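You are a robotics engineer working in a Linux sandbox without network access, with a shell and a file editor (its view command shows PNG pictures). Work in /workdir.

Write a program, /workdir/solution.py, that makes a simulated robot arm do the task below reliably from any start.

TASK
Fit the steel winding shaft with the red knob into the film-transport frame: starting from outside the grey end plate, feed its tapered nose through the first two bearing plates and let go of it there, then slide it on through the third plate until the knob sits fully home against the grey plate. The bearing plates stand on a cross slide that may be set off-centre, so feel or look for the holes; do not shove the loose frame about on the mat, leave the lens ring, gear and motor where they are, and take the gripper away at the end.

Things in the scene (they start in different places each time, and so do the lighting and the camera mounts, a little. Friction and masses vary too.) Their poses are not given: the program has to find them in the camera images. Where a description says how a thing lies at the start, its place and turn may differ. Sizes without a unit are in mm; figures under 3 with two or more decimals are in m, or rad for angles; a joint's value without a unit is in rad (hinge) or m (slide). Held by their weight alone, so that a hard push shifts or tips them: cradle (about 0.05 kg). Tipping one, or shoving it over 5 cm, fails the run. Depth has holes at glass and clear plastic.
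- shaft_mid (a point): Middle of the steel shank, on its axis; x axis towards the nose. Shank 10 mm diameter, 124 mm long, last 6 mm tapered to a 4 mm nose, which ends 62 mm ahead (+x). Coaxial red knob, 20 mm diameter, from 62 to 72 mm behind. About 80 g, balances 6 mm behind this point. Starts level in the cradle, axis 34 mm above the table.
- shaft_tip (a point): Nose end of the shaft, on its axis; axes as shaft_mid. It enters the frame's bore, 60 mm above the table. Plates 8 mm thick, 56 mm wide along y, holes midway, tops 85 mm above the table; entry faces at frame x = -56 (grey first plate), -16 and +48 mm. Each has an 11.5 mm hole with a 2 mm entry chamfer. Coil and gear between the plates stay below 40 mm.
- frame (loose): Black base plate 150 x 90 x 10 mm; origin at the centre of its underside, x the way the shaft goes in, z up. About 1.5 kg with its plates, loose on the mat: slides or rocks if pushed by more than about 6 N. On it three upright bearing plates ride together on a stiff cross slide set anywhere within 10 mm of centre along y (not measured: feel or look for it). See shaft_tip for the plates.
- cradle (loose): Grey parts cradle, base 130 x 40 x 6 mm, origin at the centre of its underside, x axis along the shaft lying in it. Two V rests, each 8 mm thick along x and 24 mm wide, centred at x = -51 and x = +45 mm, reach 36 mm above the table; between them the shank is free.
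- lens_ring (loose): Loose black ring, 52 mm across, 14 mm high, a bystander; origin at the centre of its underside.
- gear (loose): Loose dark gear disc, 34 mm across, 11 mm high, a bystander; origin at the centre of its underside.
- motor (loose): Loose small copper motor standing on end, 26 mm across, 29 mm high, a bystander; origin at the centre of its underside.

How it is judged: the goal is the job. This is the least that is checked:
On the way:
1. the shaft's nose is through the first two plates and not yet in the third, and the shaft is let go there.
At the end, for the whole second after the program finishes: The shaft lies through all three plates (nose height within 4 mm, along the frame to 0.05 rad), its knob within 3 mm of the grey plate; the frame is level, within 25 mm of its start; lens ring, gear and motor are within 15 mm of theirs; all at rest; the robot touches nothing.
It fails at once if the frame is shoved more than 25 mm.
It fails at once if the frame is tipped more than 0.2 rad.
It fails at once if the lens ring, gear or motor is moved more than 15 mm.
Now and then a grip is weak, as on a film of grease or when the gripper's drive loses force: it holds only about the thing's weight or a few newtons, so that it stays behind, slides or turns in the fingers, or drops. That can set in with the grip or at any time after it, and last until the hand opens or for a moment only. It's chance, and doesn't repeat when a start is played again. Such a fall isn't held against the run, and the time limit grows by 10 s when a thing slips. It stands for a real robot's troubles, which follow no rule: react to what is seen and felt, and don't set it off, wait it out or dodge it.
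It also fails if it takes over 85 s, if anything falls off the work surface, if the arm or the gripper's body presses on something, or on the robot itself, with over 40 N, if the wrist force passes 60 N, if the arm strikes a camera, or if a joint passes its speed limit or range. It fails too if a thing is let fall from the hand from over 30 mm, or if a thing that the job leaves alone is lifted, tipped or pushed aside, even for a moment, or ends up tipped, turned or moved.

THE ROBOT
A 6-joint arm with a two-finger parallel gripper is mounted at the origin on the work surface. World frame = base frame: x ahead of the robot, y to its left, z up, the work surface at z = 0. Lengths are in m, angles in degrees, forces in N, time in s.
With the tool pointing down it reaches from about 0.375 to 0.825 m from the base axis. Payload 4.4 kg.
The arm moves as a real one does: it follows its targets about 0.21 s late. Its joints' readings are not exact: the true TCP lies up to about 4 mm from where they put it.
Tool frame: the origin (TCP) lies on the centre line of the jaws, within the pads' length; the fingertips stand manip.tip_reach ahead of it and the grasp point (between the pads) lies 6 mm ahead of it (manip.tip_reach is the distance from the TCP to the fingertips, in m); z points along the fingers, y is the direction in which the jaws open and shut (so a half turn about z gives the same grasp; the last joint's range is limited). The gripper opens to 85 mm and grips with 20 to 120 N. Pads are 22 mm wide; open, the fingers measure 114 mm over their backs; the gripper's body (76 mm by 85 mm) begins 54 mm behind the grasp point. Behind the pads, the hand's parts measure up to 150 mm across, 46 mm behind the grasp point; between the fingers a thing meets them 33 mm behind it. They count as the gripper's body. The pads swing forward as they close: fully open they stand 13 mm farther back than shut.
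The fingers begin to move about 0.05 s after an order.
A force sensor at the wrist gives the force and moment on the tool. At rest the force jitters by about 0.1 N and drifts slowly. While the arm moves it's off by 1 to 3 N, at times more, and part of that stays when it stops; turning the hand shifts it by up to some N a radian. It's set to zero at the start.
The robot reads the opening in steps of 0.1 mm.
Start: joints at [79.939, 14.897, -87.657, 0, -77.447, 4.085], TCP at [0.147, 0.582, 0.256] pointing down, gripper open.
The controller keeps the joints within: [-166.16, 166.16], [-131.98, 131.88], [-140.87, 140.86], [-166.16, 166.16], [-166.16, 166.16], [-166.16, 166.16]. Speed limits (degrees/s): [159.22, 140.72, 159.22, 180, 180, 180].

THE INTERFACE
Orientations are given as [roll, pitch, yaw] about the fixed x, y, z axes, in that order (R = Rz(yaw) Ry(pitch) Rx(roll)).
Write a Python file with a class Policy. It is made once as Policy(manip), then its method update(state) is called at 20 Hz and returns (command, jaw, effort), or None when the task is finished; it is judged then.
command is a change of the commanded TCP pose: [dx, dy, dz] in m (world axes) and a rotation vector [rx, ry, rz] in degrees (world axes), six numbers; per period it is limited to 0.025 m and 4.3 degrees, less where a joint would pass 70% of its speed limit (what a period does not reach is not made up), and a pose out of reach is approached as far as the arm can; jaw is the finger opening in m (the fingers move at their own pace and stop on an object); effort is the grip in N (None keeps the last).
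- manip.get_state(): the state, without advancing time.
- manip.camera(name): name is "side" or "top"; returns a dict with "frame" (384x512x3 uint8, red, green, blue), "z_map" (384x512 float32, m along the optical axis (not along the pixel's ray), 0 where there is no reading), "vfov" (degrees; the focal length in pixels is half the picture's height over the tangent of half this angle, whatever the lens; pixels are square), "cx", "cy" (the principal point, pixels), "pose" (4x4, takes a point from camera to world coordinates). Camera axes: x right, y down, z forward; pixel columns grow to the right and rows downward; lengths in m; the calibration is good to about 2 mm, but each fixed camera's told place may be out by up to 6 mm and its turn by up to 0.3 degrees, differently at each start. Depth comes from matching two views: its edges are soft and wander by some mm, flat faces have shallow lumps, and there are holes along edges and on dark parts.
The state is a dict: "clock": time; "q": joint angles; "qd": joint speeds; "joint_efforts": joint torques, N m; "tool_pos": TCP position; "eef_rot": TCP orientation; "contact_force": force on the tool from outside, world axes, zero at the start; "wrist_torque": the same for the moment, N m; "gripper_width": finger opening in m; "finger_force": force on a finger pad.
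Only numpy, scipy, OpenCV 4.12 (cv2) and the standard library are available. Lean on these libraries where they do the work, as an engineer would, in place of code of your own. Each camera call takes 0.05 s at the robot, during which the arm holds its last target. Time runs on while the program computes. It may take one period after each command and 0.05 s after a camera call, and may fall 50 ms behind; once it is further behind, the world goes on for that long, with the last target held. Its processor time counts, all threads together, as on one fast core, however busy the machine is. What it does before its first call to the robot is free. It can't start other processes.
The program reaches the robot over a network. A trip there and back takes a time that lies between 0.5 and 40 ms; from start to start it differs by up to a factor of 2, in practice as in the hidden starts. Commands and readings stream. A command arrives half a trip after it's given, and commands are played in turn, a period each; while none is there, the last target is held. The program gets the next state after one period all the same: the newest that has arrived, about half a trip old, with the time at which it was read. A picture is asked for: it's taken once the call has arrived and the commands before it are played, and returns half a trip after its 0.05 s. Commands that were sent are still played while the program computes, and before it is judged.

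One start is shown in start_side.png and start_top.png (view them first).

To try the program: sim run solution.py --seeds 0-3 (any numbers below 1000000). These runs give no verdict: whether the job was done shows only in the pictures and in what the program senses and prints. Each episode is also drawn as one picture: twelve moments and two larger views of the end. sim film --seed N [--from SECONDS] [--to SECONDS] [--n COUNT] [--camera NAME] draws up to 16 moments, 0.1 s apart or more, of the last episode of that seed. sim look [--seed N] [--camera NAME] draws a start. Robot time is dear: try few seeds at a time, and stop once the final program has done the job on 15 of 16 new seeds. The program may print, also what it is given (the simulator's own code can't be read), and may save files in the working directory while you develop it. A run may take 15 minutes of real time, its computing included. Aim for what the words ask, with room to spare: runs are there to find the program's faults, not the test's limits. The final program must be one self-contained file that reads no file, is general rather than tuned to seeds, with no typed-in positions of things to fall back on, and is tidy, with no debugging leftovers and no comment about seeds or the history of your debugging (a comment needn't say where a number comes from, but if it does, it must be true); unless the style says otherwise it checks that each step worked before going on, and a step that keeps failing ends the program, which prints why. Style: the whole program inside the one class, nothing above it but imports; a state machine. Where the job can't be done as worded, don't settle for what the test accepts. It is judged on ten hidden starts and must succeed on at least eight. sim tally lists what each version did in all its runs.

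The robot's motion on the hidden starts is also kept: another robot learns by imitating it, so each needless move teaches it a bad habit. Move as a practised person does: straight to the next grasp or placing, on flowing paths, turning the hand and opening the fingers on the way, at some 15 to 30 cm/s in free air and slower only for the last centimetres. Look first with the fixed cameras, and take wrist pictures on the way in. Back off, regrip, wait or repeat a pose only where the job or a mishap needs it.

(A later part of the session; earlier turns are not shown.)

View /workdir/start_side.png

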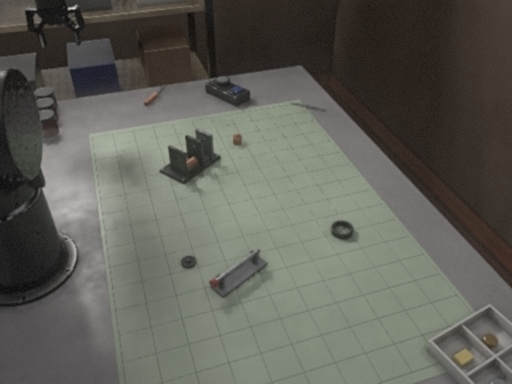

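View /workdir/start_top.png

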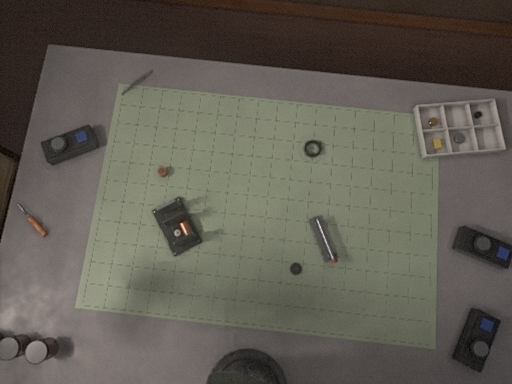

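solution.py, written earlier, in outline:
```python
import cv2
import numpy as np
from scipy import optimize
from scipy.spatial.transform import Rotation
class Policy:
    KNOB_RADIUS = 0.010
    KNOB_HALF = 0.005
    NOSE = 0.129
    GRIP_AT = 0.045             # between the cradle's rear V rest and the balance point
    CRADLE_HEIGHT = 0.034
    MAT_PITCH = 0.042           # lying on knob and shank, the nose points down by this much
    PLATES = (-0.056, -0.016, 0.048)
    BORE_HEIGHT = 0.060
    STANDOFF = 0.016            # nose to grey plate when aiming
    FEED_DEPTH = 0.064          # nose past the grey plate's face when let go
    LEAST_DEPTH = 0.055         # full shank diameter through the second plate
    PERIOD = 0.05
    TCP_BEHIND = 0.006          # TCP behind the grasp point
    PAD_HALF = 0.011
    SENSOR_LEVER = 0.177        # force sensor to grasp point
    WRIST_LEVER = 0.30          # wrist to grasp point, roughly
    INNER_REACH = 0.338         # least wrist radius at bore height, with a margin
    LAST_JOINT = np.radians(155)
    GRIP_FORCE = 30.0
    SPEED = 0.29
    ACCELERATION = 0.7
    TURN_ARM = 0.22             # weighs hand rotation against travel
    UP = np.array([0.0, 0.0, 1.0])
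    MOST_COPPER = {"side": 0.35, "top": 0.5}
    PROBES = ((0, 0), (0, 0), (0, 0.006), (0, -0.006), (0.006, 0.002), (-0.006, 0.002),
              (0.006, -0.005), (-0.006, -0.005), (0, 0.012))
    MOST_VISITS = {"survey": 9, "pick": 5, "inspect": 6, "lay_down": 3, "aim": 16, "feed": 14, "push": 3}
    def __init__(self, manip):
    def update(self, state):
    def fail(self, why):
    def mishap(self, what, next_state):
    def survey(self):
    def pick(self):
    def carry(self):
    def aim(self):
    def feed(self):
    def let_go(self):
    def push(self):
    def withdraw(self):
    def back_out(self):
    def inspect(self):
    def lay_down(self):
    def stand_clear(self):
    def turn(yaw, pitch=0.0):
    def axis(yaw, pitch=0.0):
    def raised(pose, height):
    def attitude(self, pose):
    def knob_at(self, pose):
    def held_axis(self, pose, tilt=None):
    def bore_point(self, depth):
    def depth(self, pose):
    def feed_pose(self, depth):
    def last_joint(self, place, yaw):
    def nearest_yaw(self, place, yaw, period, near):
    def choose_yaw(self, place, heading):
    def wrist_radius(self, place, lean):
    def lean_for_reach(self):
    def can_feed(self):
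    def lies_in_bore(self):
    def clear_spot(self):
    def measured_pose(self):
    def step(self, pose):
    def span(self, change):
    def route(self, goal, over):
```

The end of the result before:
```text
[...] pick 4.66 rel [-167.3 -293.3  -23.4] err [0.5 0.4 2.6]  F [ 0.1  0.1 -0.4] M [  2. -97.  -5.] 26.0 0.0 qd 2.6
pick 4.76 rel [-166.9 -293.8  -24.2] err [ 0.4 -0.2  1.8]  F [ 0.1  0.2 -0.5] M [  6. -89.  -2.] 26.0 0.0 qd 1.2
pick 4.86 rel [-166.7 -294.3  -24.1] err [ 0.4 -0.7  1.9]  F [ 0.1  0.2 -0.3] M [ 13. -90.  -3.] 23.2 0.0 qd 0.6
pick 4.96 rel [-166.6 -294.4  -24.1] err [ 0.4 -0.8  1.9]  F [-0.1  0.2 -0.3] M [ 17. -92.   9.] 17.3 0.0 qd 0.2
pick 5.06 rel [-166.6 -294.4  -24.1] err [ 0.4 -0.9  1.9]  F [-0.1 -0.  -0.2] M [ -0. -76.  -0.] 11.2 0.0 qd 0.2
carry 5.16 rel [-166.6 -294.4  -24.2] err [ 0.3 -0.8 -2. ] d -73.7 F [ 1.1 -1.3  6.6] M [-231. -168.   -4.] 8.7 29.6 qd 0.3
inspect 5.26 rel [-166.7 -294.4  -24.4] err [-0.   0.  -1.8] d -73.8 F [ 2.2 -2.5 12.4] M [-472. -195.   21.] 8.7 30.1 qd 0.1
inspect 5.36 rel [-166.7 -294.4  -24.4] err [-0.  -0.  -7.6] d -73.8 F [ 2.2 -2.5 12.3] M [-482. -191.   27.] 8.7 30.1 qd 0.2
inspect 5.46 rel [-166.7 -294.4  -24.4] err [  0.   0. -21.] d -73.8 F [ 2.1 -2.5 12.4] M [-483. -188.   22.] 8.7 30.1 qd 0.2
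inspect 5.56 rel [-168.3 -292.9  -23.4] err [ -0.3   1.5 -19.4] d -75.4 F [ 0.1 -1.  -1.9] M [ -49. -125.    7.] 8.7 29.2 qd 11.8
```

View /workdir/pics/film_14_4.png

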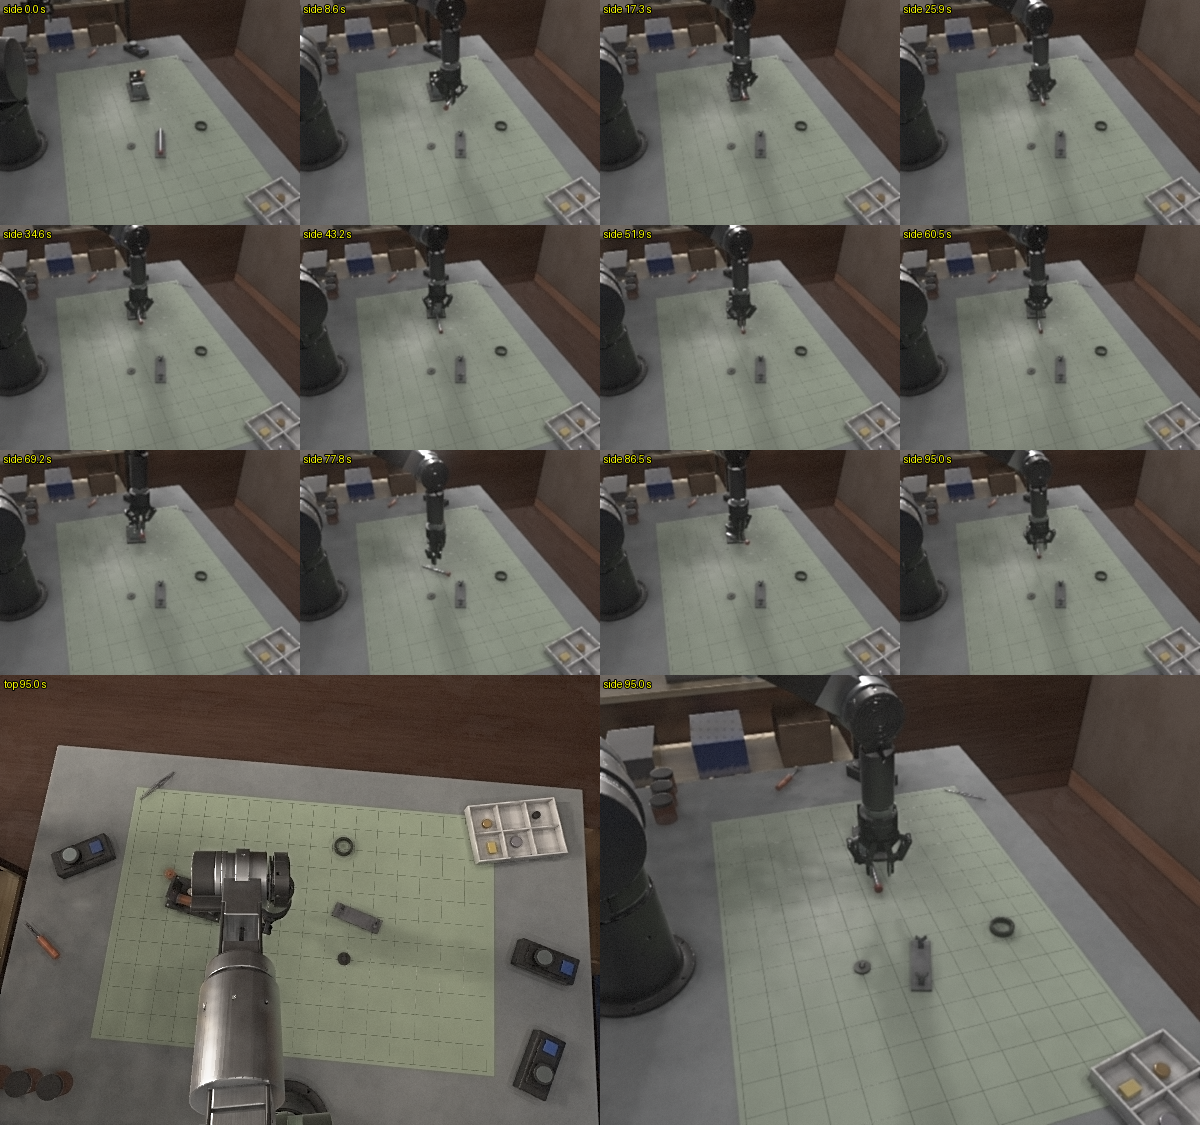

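```bash
cd /workdir; sim film --seed 4 --from 24 --to 47 --n 16; cat > c.py <<'E'
import pickle,sys,cv2,numpy as np
from solution import *
np.set_printoptions(suppress=True,linewidth=200,precision=1)
class M: tip_reach=.025
ims=[]
for n in('-100_539','30_434'):
  log,pics,cams=pickle.load(open(f'data/r{n}.pkl','rb'));p=Policy(M());p.cameras=cams
  for tag,v,st,sn in pics:
    if v['name']!='side' or tag in('survey','carry'): continue
    p.__dict__.update(sn);p.now=st;m=p.measured_pose()
    q=(p.cloud(v).reshape(-1,3)-m[:3])@p.attitude(m)@p.turn(m[3]).T
    q=q[(np.hypot(q[:,0],q[:,1])<.07)&(q[:,2]>0)&(q[:,2]<.4)]
    e=(p.eye(v)-m[:3])[:2];e/=np.linalg.norm(e)
    out=[]
    for z in np.arange(.09,.31,.03):
        a=q[abs(q[:,2]-z)<.015][:,:2];a=a[a@e>.008]
        if len(a)<50: continue
        r=optimize.least_squares(lambda x:np.hypot(*(a-x[:2]).T)-x[2],[0,0,.04],loss='cauchy',f_scale=.003);out.append(np.round(r.x*1000,1).tolist())
    print(n,tag,m[:3]*1000,out)
    if len(ims)<16 and tag in('aim','inspect'):
        im=np.zeros((800,200,3),np.uint8)
        for a in q: im[int(799-a[2]*2000),int(np.clip(np.hypot(a[0],a[1])*2800,0,199))]=255
        u,w=p.project(v,m[:3]).astype(int);c=np.pad(v['rgb'],((200,50),(0,0),(0,0)))[w+30:w+230,u-37:u+38,::-1]
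        ims+=[im,cv2.resize((255*(c/255)**.6).astype(np.uint8),(300,800))]
cv2.imwrite('pics/z.png',np.vstack([np.hstack(ims[:8]),np.hstack(ims[8:16])]))
E
python3 c.py
```

View /workdir/pics/z.png

```text
picture: /workdir/pics/part_0_4.png
-100_539 inspect [ 457.1 -287.1  141. ] [[188408.8, 109994.3, 218184.7], [-1.3, 3.3, 34.5], [-2.0, 4.5, 34.1], [-2.2, 2.1, 27.5], [-2.3, 2.3, 28.1], [-3.0, 2.8, 28.1], [-0.9, 8.1, 32.8], [260860.9, 683150.9, 731272.3]]
-100_539 aim [569.3 262.1  57.5] [[79.2, 292.9, 314.5], [0.2, 4.8, 35.2], [-1.1, 3.6, 32.9], [-2.5, 2.7, 24.7], [-2.7, 3.3, 28.5], [-2.8, 2.4, 28.3], [-4.3, 0.8, 25.3], [-4.1, 5.8, 25.3]]
-100_539 inspect [568.2 253.  141.1] [[-124580.6, 265426.0, 293220.7], [-1.8, 4.1, 33.3], [-0.9, 2.1, 31.3], [-0.7, 3.0, 23.8], [-3.4, 0.4, 24.5], [-2.1, 4.3, 29.1], [-0.7, 3.0, 27.5], [-3.4, 0.6, 24.4]]
-100_539 aim [568.3 260.1  56.2] [[31.5, 131.2, 146.6], [-0.6, 1.3, 33.8], [0.7, 6.3, 36.7], [-2.0, 1.1, 23.9], [-2.2, 3.6, 27.8], [-4.3, -0.5, 25.6], [-5.4, -2.8, 23.2], [-13.4, -8.8, 11.3]]
-100_539 aim [567.4 258.8  53.2] [[33.7, 155.3, 169.9], [-2.5, 1.2, 31.5], [-1.4, 4.6, 33.6], [-2.8, 2.3, 24.3], [-2.6, -0.8, 25.6], [-2.7, 1.3, 27.1], [-5.2, -0.5, 24.1], [-12.0, -8.2, 11.9]]
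-100_539 feed [554.1 181.2  60.2] [[36.4, 184.2, 198.3], [-3.4, -0.8, 30.6], [-1.6, -2.0, 29.9], [-2.2, 1.6, 24.6], [-3.6, 0.8, 26.1], [-3.8, 2.2, 27.5], [-4.0, -0.8, 24.7], [-0.5, 20.1, 38.1]]
-100_539 withdraw [559.9 209.  194.9] [[19.2, 75.3, 91.0], [-2.8, -0.4, 31.0], [-1.8, 0.0, 30.1], [-1.4, 6.3, 30.2], [-0.5, 5.2, 30.9], [-0.6, 0.7, 26.9]]
30_434 inspect [ 387.9 -244.6   36.6] [[82.4, 283.8, 307.1], [3.1, 1.9, 35.0], [3.5, 2.3, 35.1], [2.8, 4.2, 28.1], [2.4, 1.7, 28.7], [2.7, 4.3, 30.2], [3.4, 5.9, 31.8], [2.9, 1.2, 26.3]]
30_434 aim [297.7  45.8  75.8] [[156712.8, 172960.6, 233408.9], [1.1, 2.9, 34.2], [0.1, 5.0, 34.7], [1.3, 9.3, 30.7], [1.1, 7.0, 30.9], [1.4, 8.2, 32.4], [1.8, 5.6, 30.4], [8409.7, 231490.1, 231655.7]]
30_434 feed [369.1  81.8  75.8] [[90447.9, 117430.4, 148240.4], [-0.2, 1.1, 31.8], [0.8, 1.5, 31.8], [1.5, 2.9, 26.0], [3.6, 12.1, 35.0], [4.0, 5.5, 31.4], [3.6, 3.0, 29.9], [69.7, 636.5, 654.6]]
30_434 withdraw [340.   66.1 194.7] [[3049.8, 3910.0, 4971.8], [2.6, 5.7, 35.9], [0.3, 4.2, 32.6], [-0.1, 3.8, 27.8], [0.9, 0.0, 25.7], [1.1, 6.1, 29.9], [0.1, 2.9, 27.1], [0.9, 9.7, 28.8]]
Traceback (most recent call last):
  File "/workdir/c.py", line 25, in <module>
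    cv2.imwrite('pics/z.png',np.vstack([np.hstack(ims[:8]),np.hstack(ims[8:16])]))
                             ~~~~~~~~~^^^^^^^^^^^^^^^^^^^^^^^^^^^^^^^^^^^^^^^^^^^
ValueError: all the input array dimensions except for the concatenation axis must match exactly, but along dimension 1, the array at index 0 has size 2000 and the array at index 1 has size 1500
```

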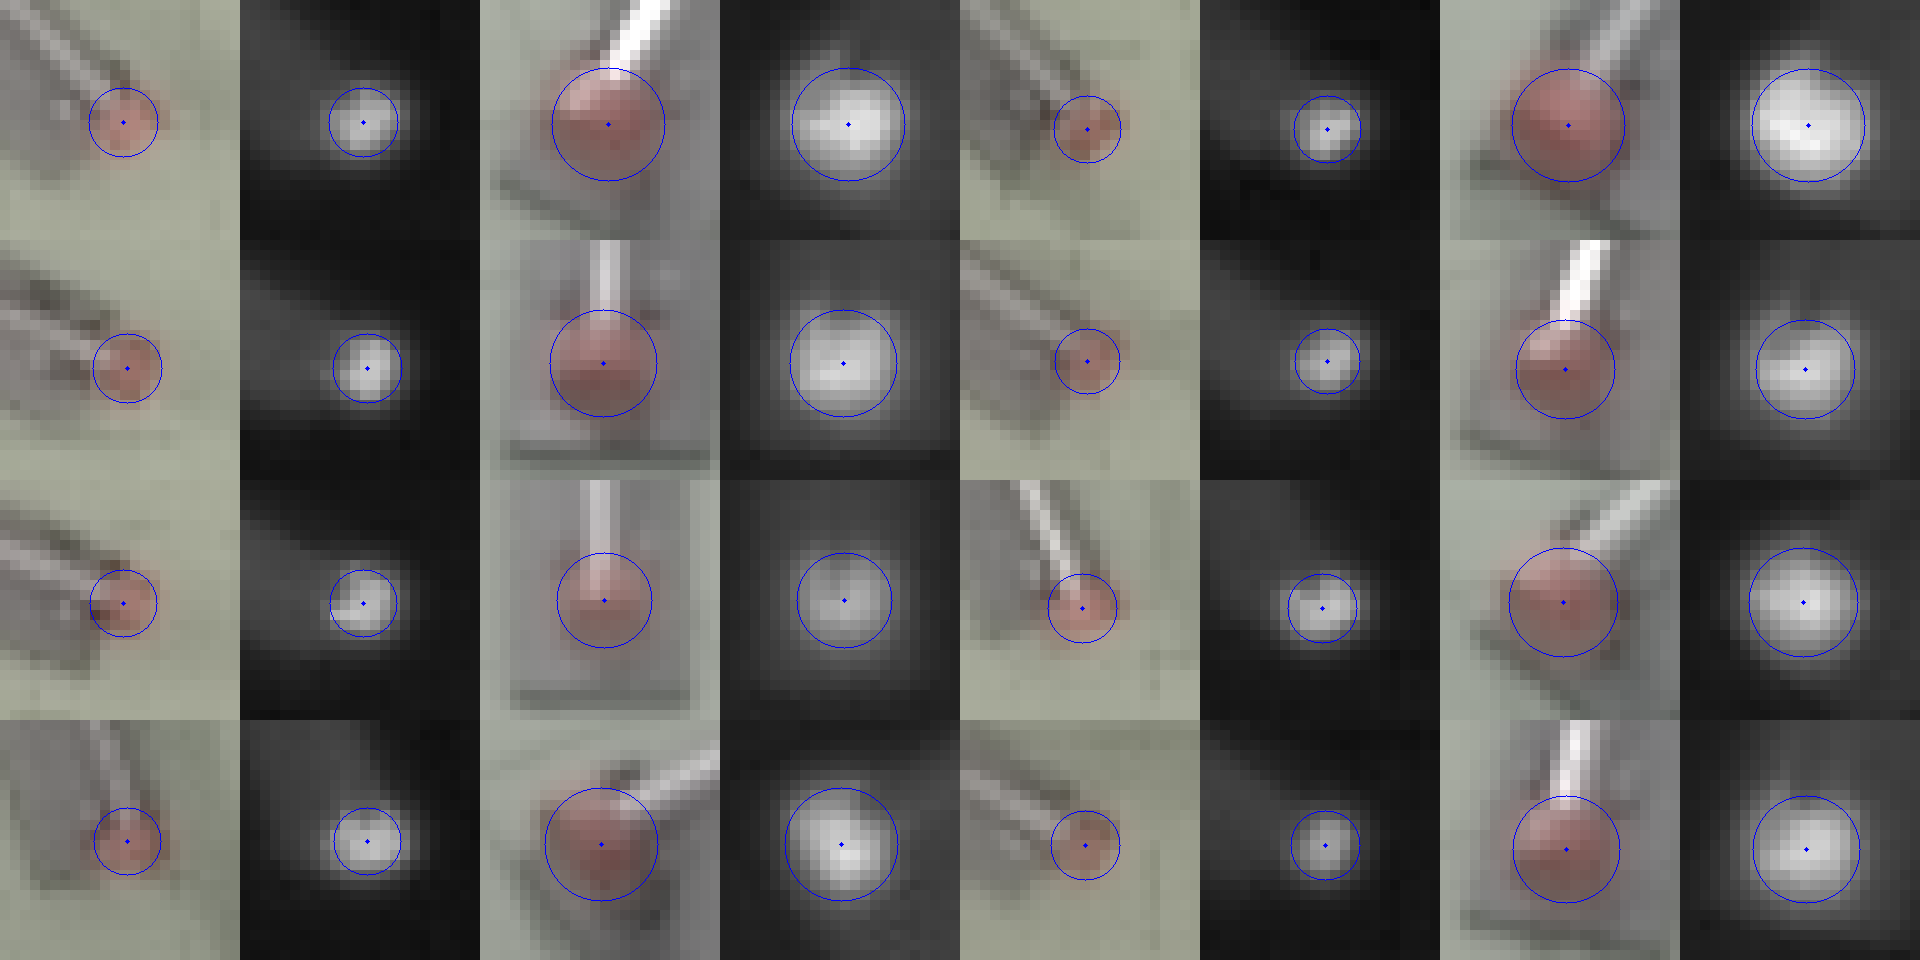

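```bash
cd /workdir; sed -i 's/np.hstack(ims\[:8\]),np.hstack(ims\[8:16\])/np.hstack(ims[:6]),np.hstack(ims[8:14])/' c.py; python3 c.py >/dev/null
```

View /workdir/pics/z.png

View /workdir/pics/part_0_4.png

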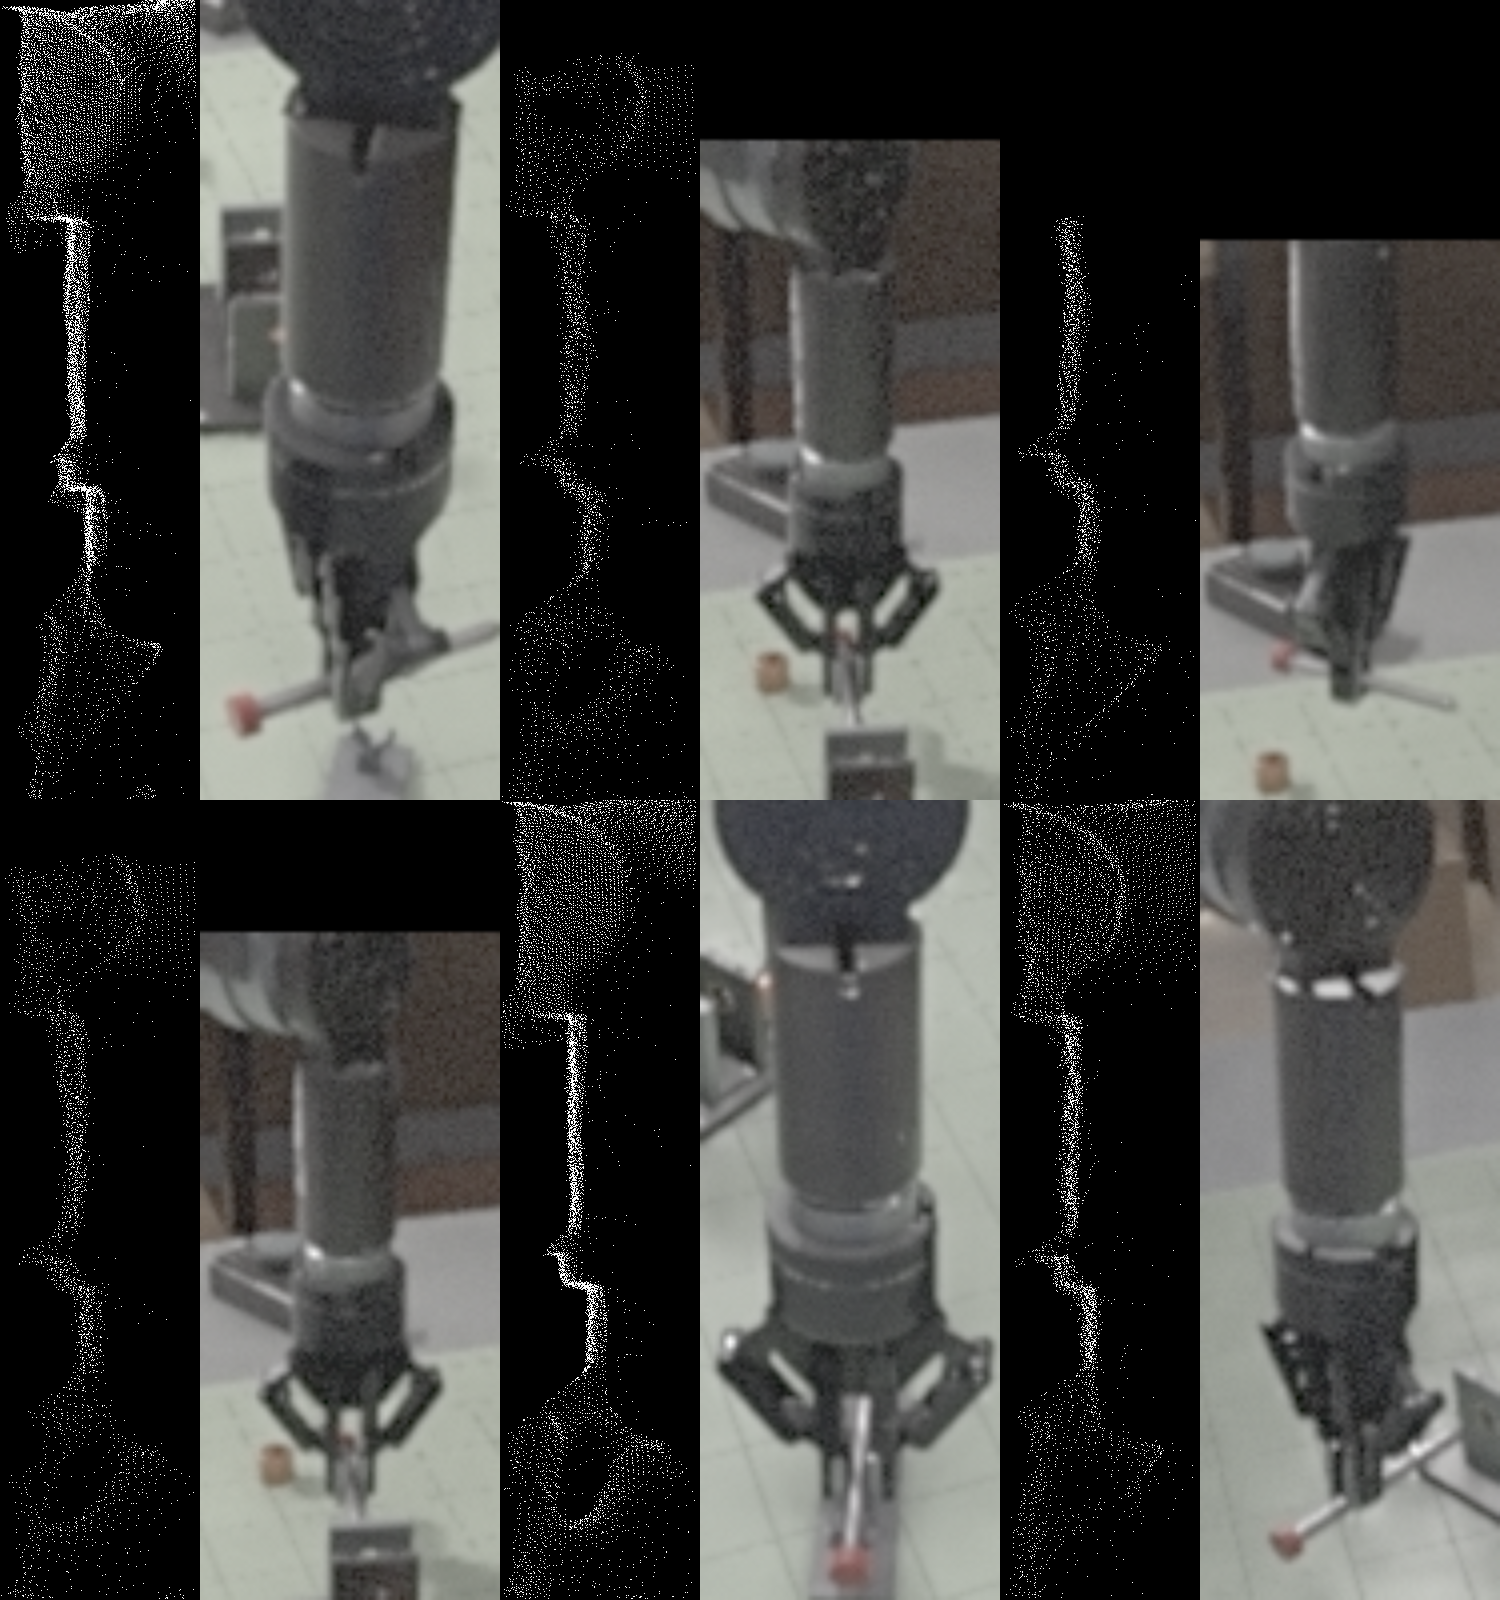

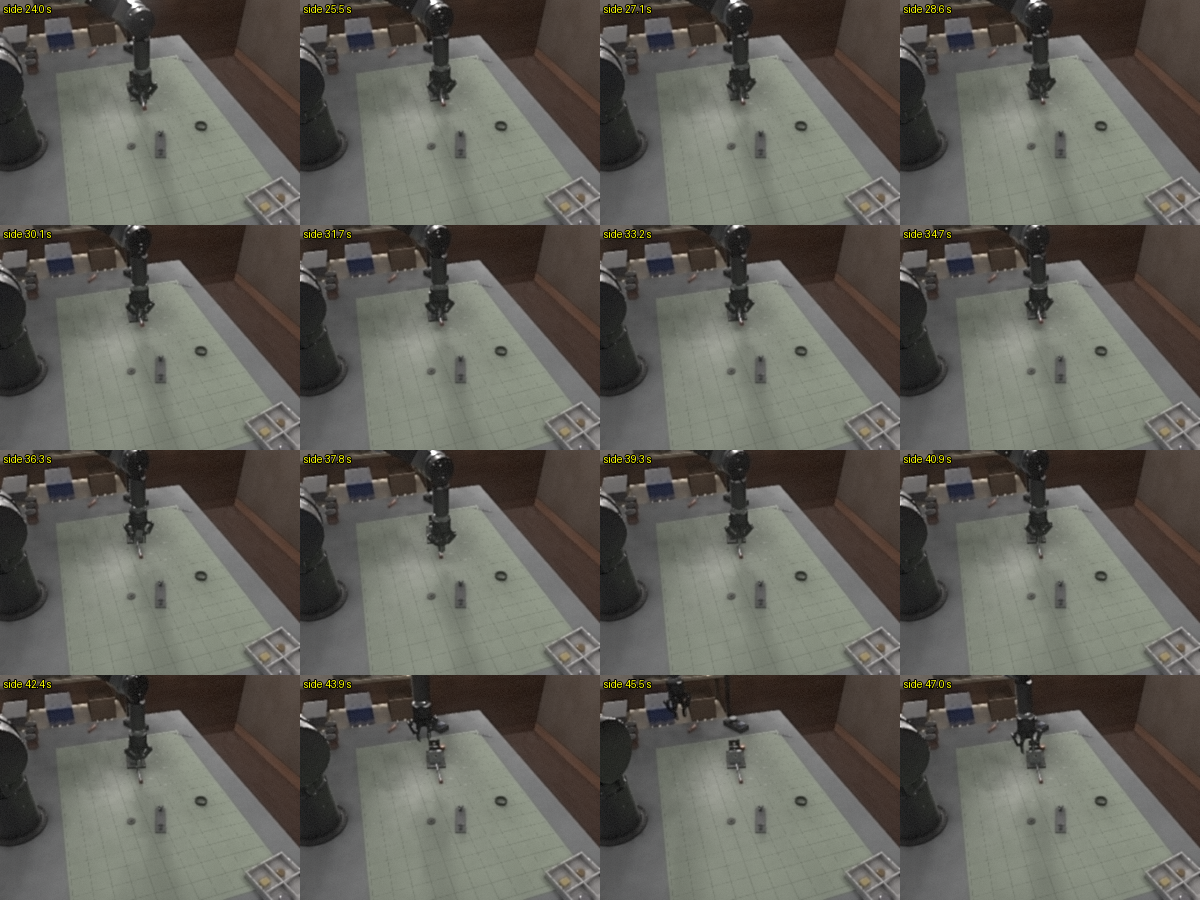

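```bash
cd /workdir; cat > c2.py <<'E'
import pickle,sys,cv2,numpy as np
from solution import *
np.set_printoptions(suppress=True,linewidth=200,precision=1)
class M: tip_reach=.025
ims=[]
for n in sys.argv[1:]:
  log,pics,cams=pickle.load(open(f'data/r{n}.pkl','rb'));p=Policy(M());p.cameras=cams
  for tag,v,st,sn in pics:
    if v['name']!='side' or tag not in('aim','inspect'): continue
    v['rgb']=v['rgb'].astype(np.float32);v['grey']=cv2.cvtColor(v['rgb'],cv2.COLOR_RGB2GRAY)
    p.__dict__.update(sn);p.now=st;m=p.measured_pose()
    if not p.side_on(v,m): continue
    sp=p.knob_near(v,m[:3],.11)
    knob,_=p.locate([(v,sp[0],.5)],m[:3],p.attitude(m)[:,[0,2]])
    t=p.tilt+np.arange(-.3,.3,.005);sc=p.shank_score(v,knob,p.held_axis(m,t),m)
    u,w=p.project(v,knob+.06*p.held_axis(m)).astype(int)-[50,25];c=v['rgb'][w:w+50,u:u+100,::-1]
    im=cv2.resize((255*(c/255)**.6).astype(np.uint8),None,fx=8,fy=8,interpolation=cv2.INTER_CUBIC)
    pts=knob+np.arange(0,.13,.003)[:,None]*p.held_axis(m,t[sc.argmax()])
    for a,h in zip(p.project(v,pts),p.hidden_by_hand(p.eye(v),m,pts)): cv2.circle(im,tuple(((a-[u,w]+.5)*8).astype(int)),1,(255,0,0) if h else (0,0,255),-1)
    cv2.polylines(im,[np.c_[np.arange(len(t))*3,399-sc*200].astype(np.int32)],False,(0,255,255));cv2.putText(im,'%s %s %.1f was %.1f sc %.2f'%(n,tag,t[sc.argmax()]*57.3,p.tilt*57.3,sc.max()),(5,20),0,.7,(255,255,255),2)
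    ims.append(im)
if len(ims)%2: ims.append(ims[0]*0)
cv2.imwrite('pics/z.png',np.vstack([np.hstack(ims[k:k+2]) for k in range(0,min(len(ims),10),2)]))
E
python3 c2.py -100_539 30_434
```

View /workdir/pics/z.png

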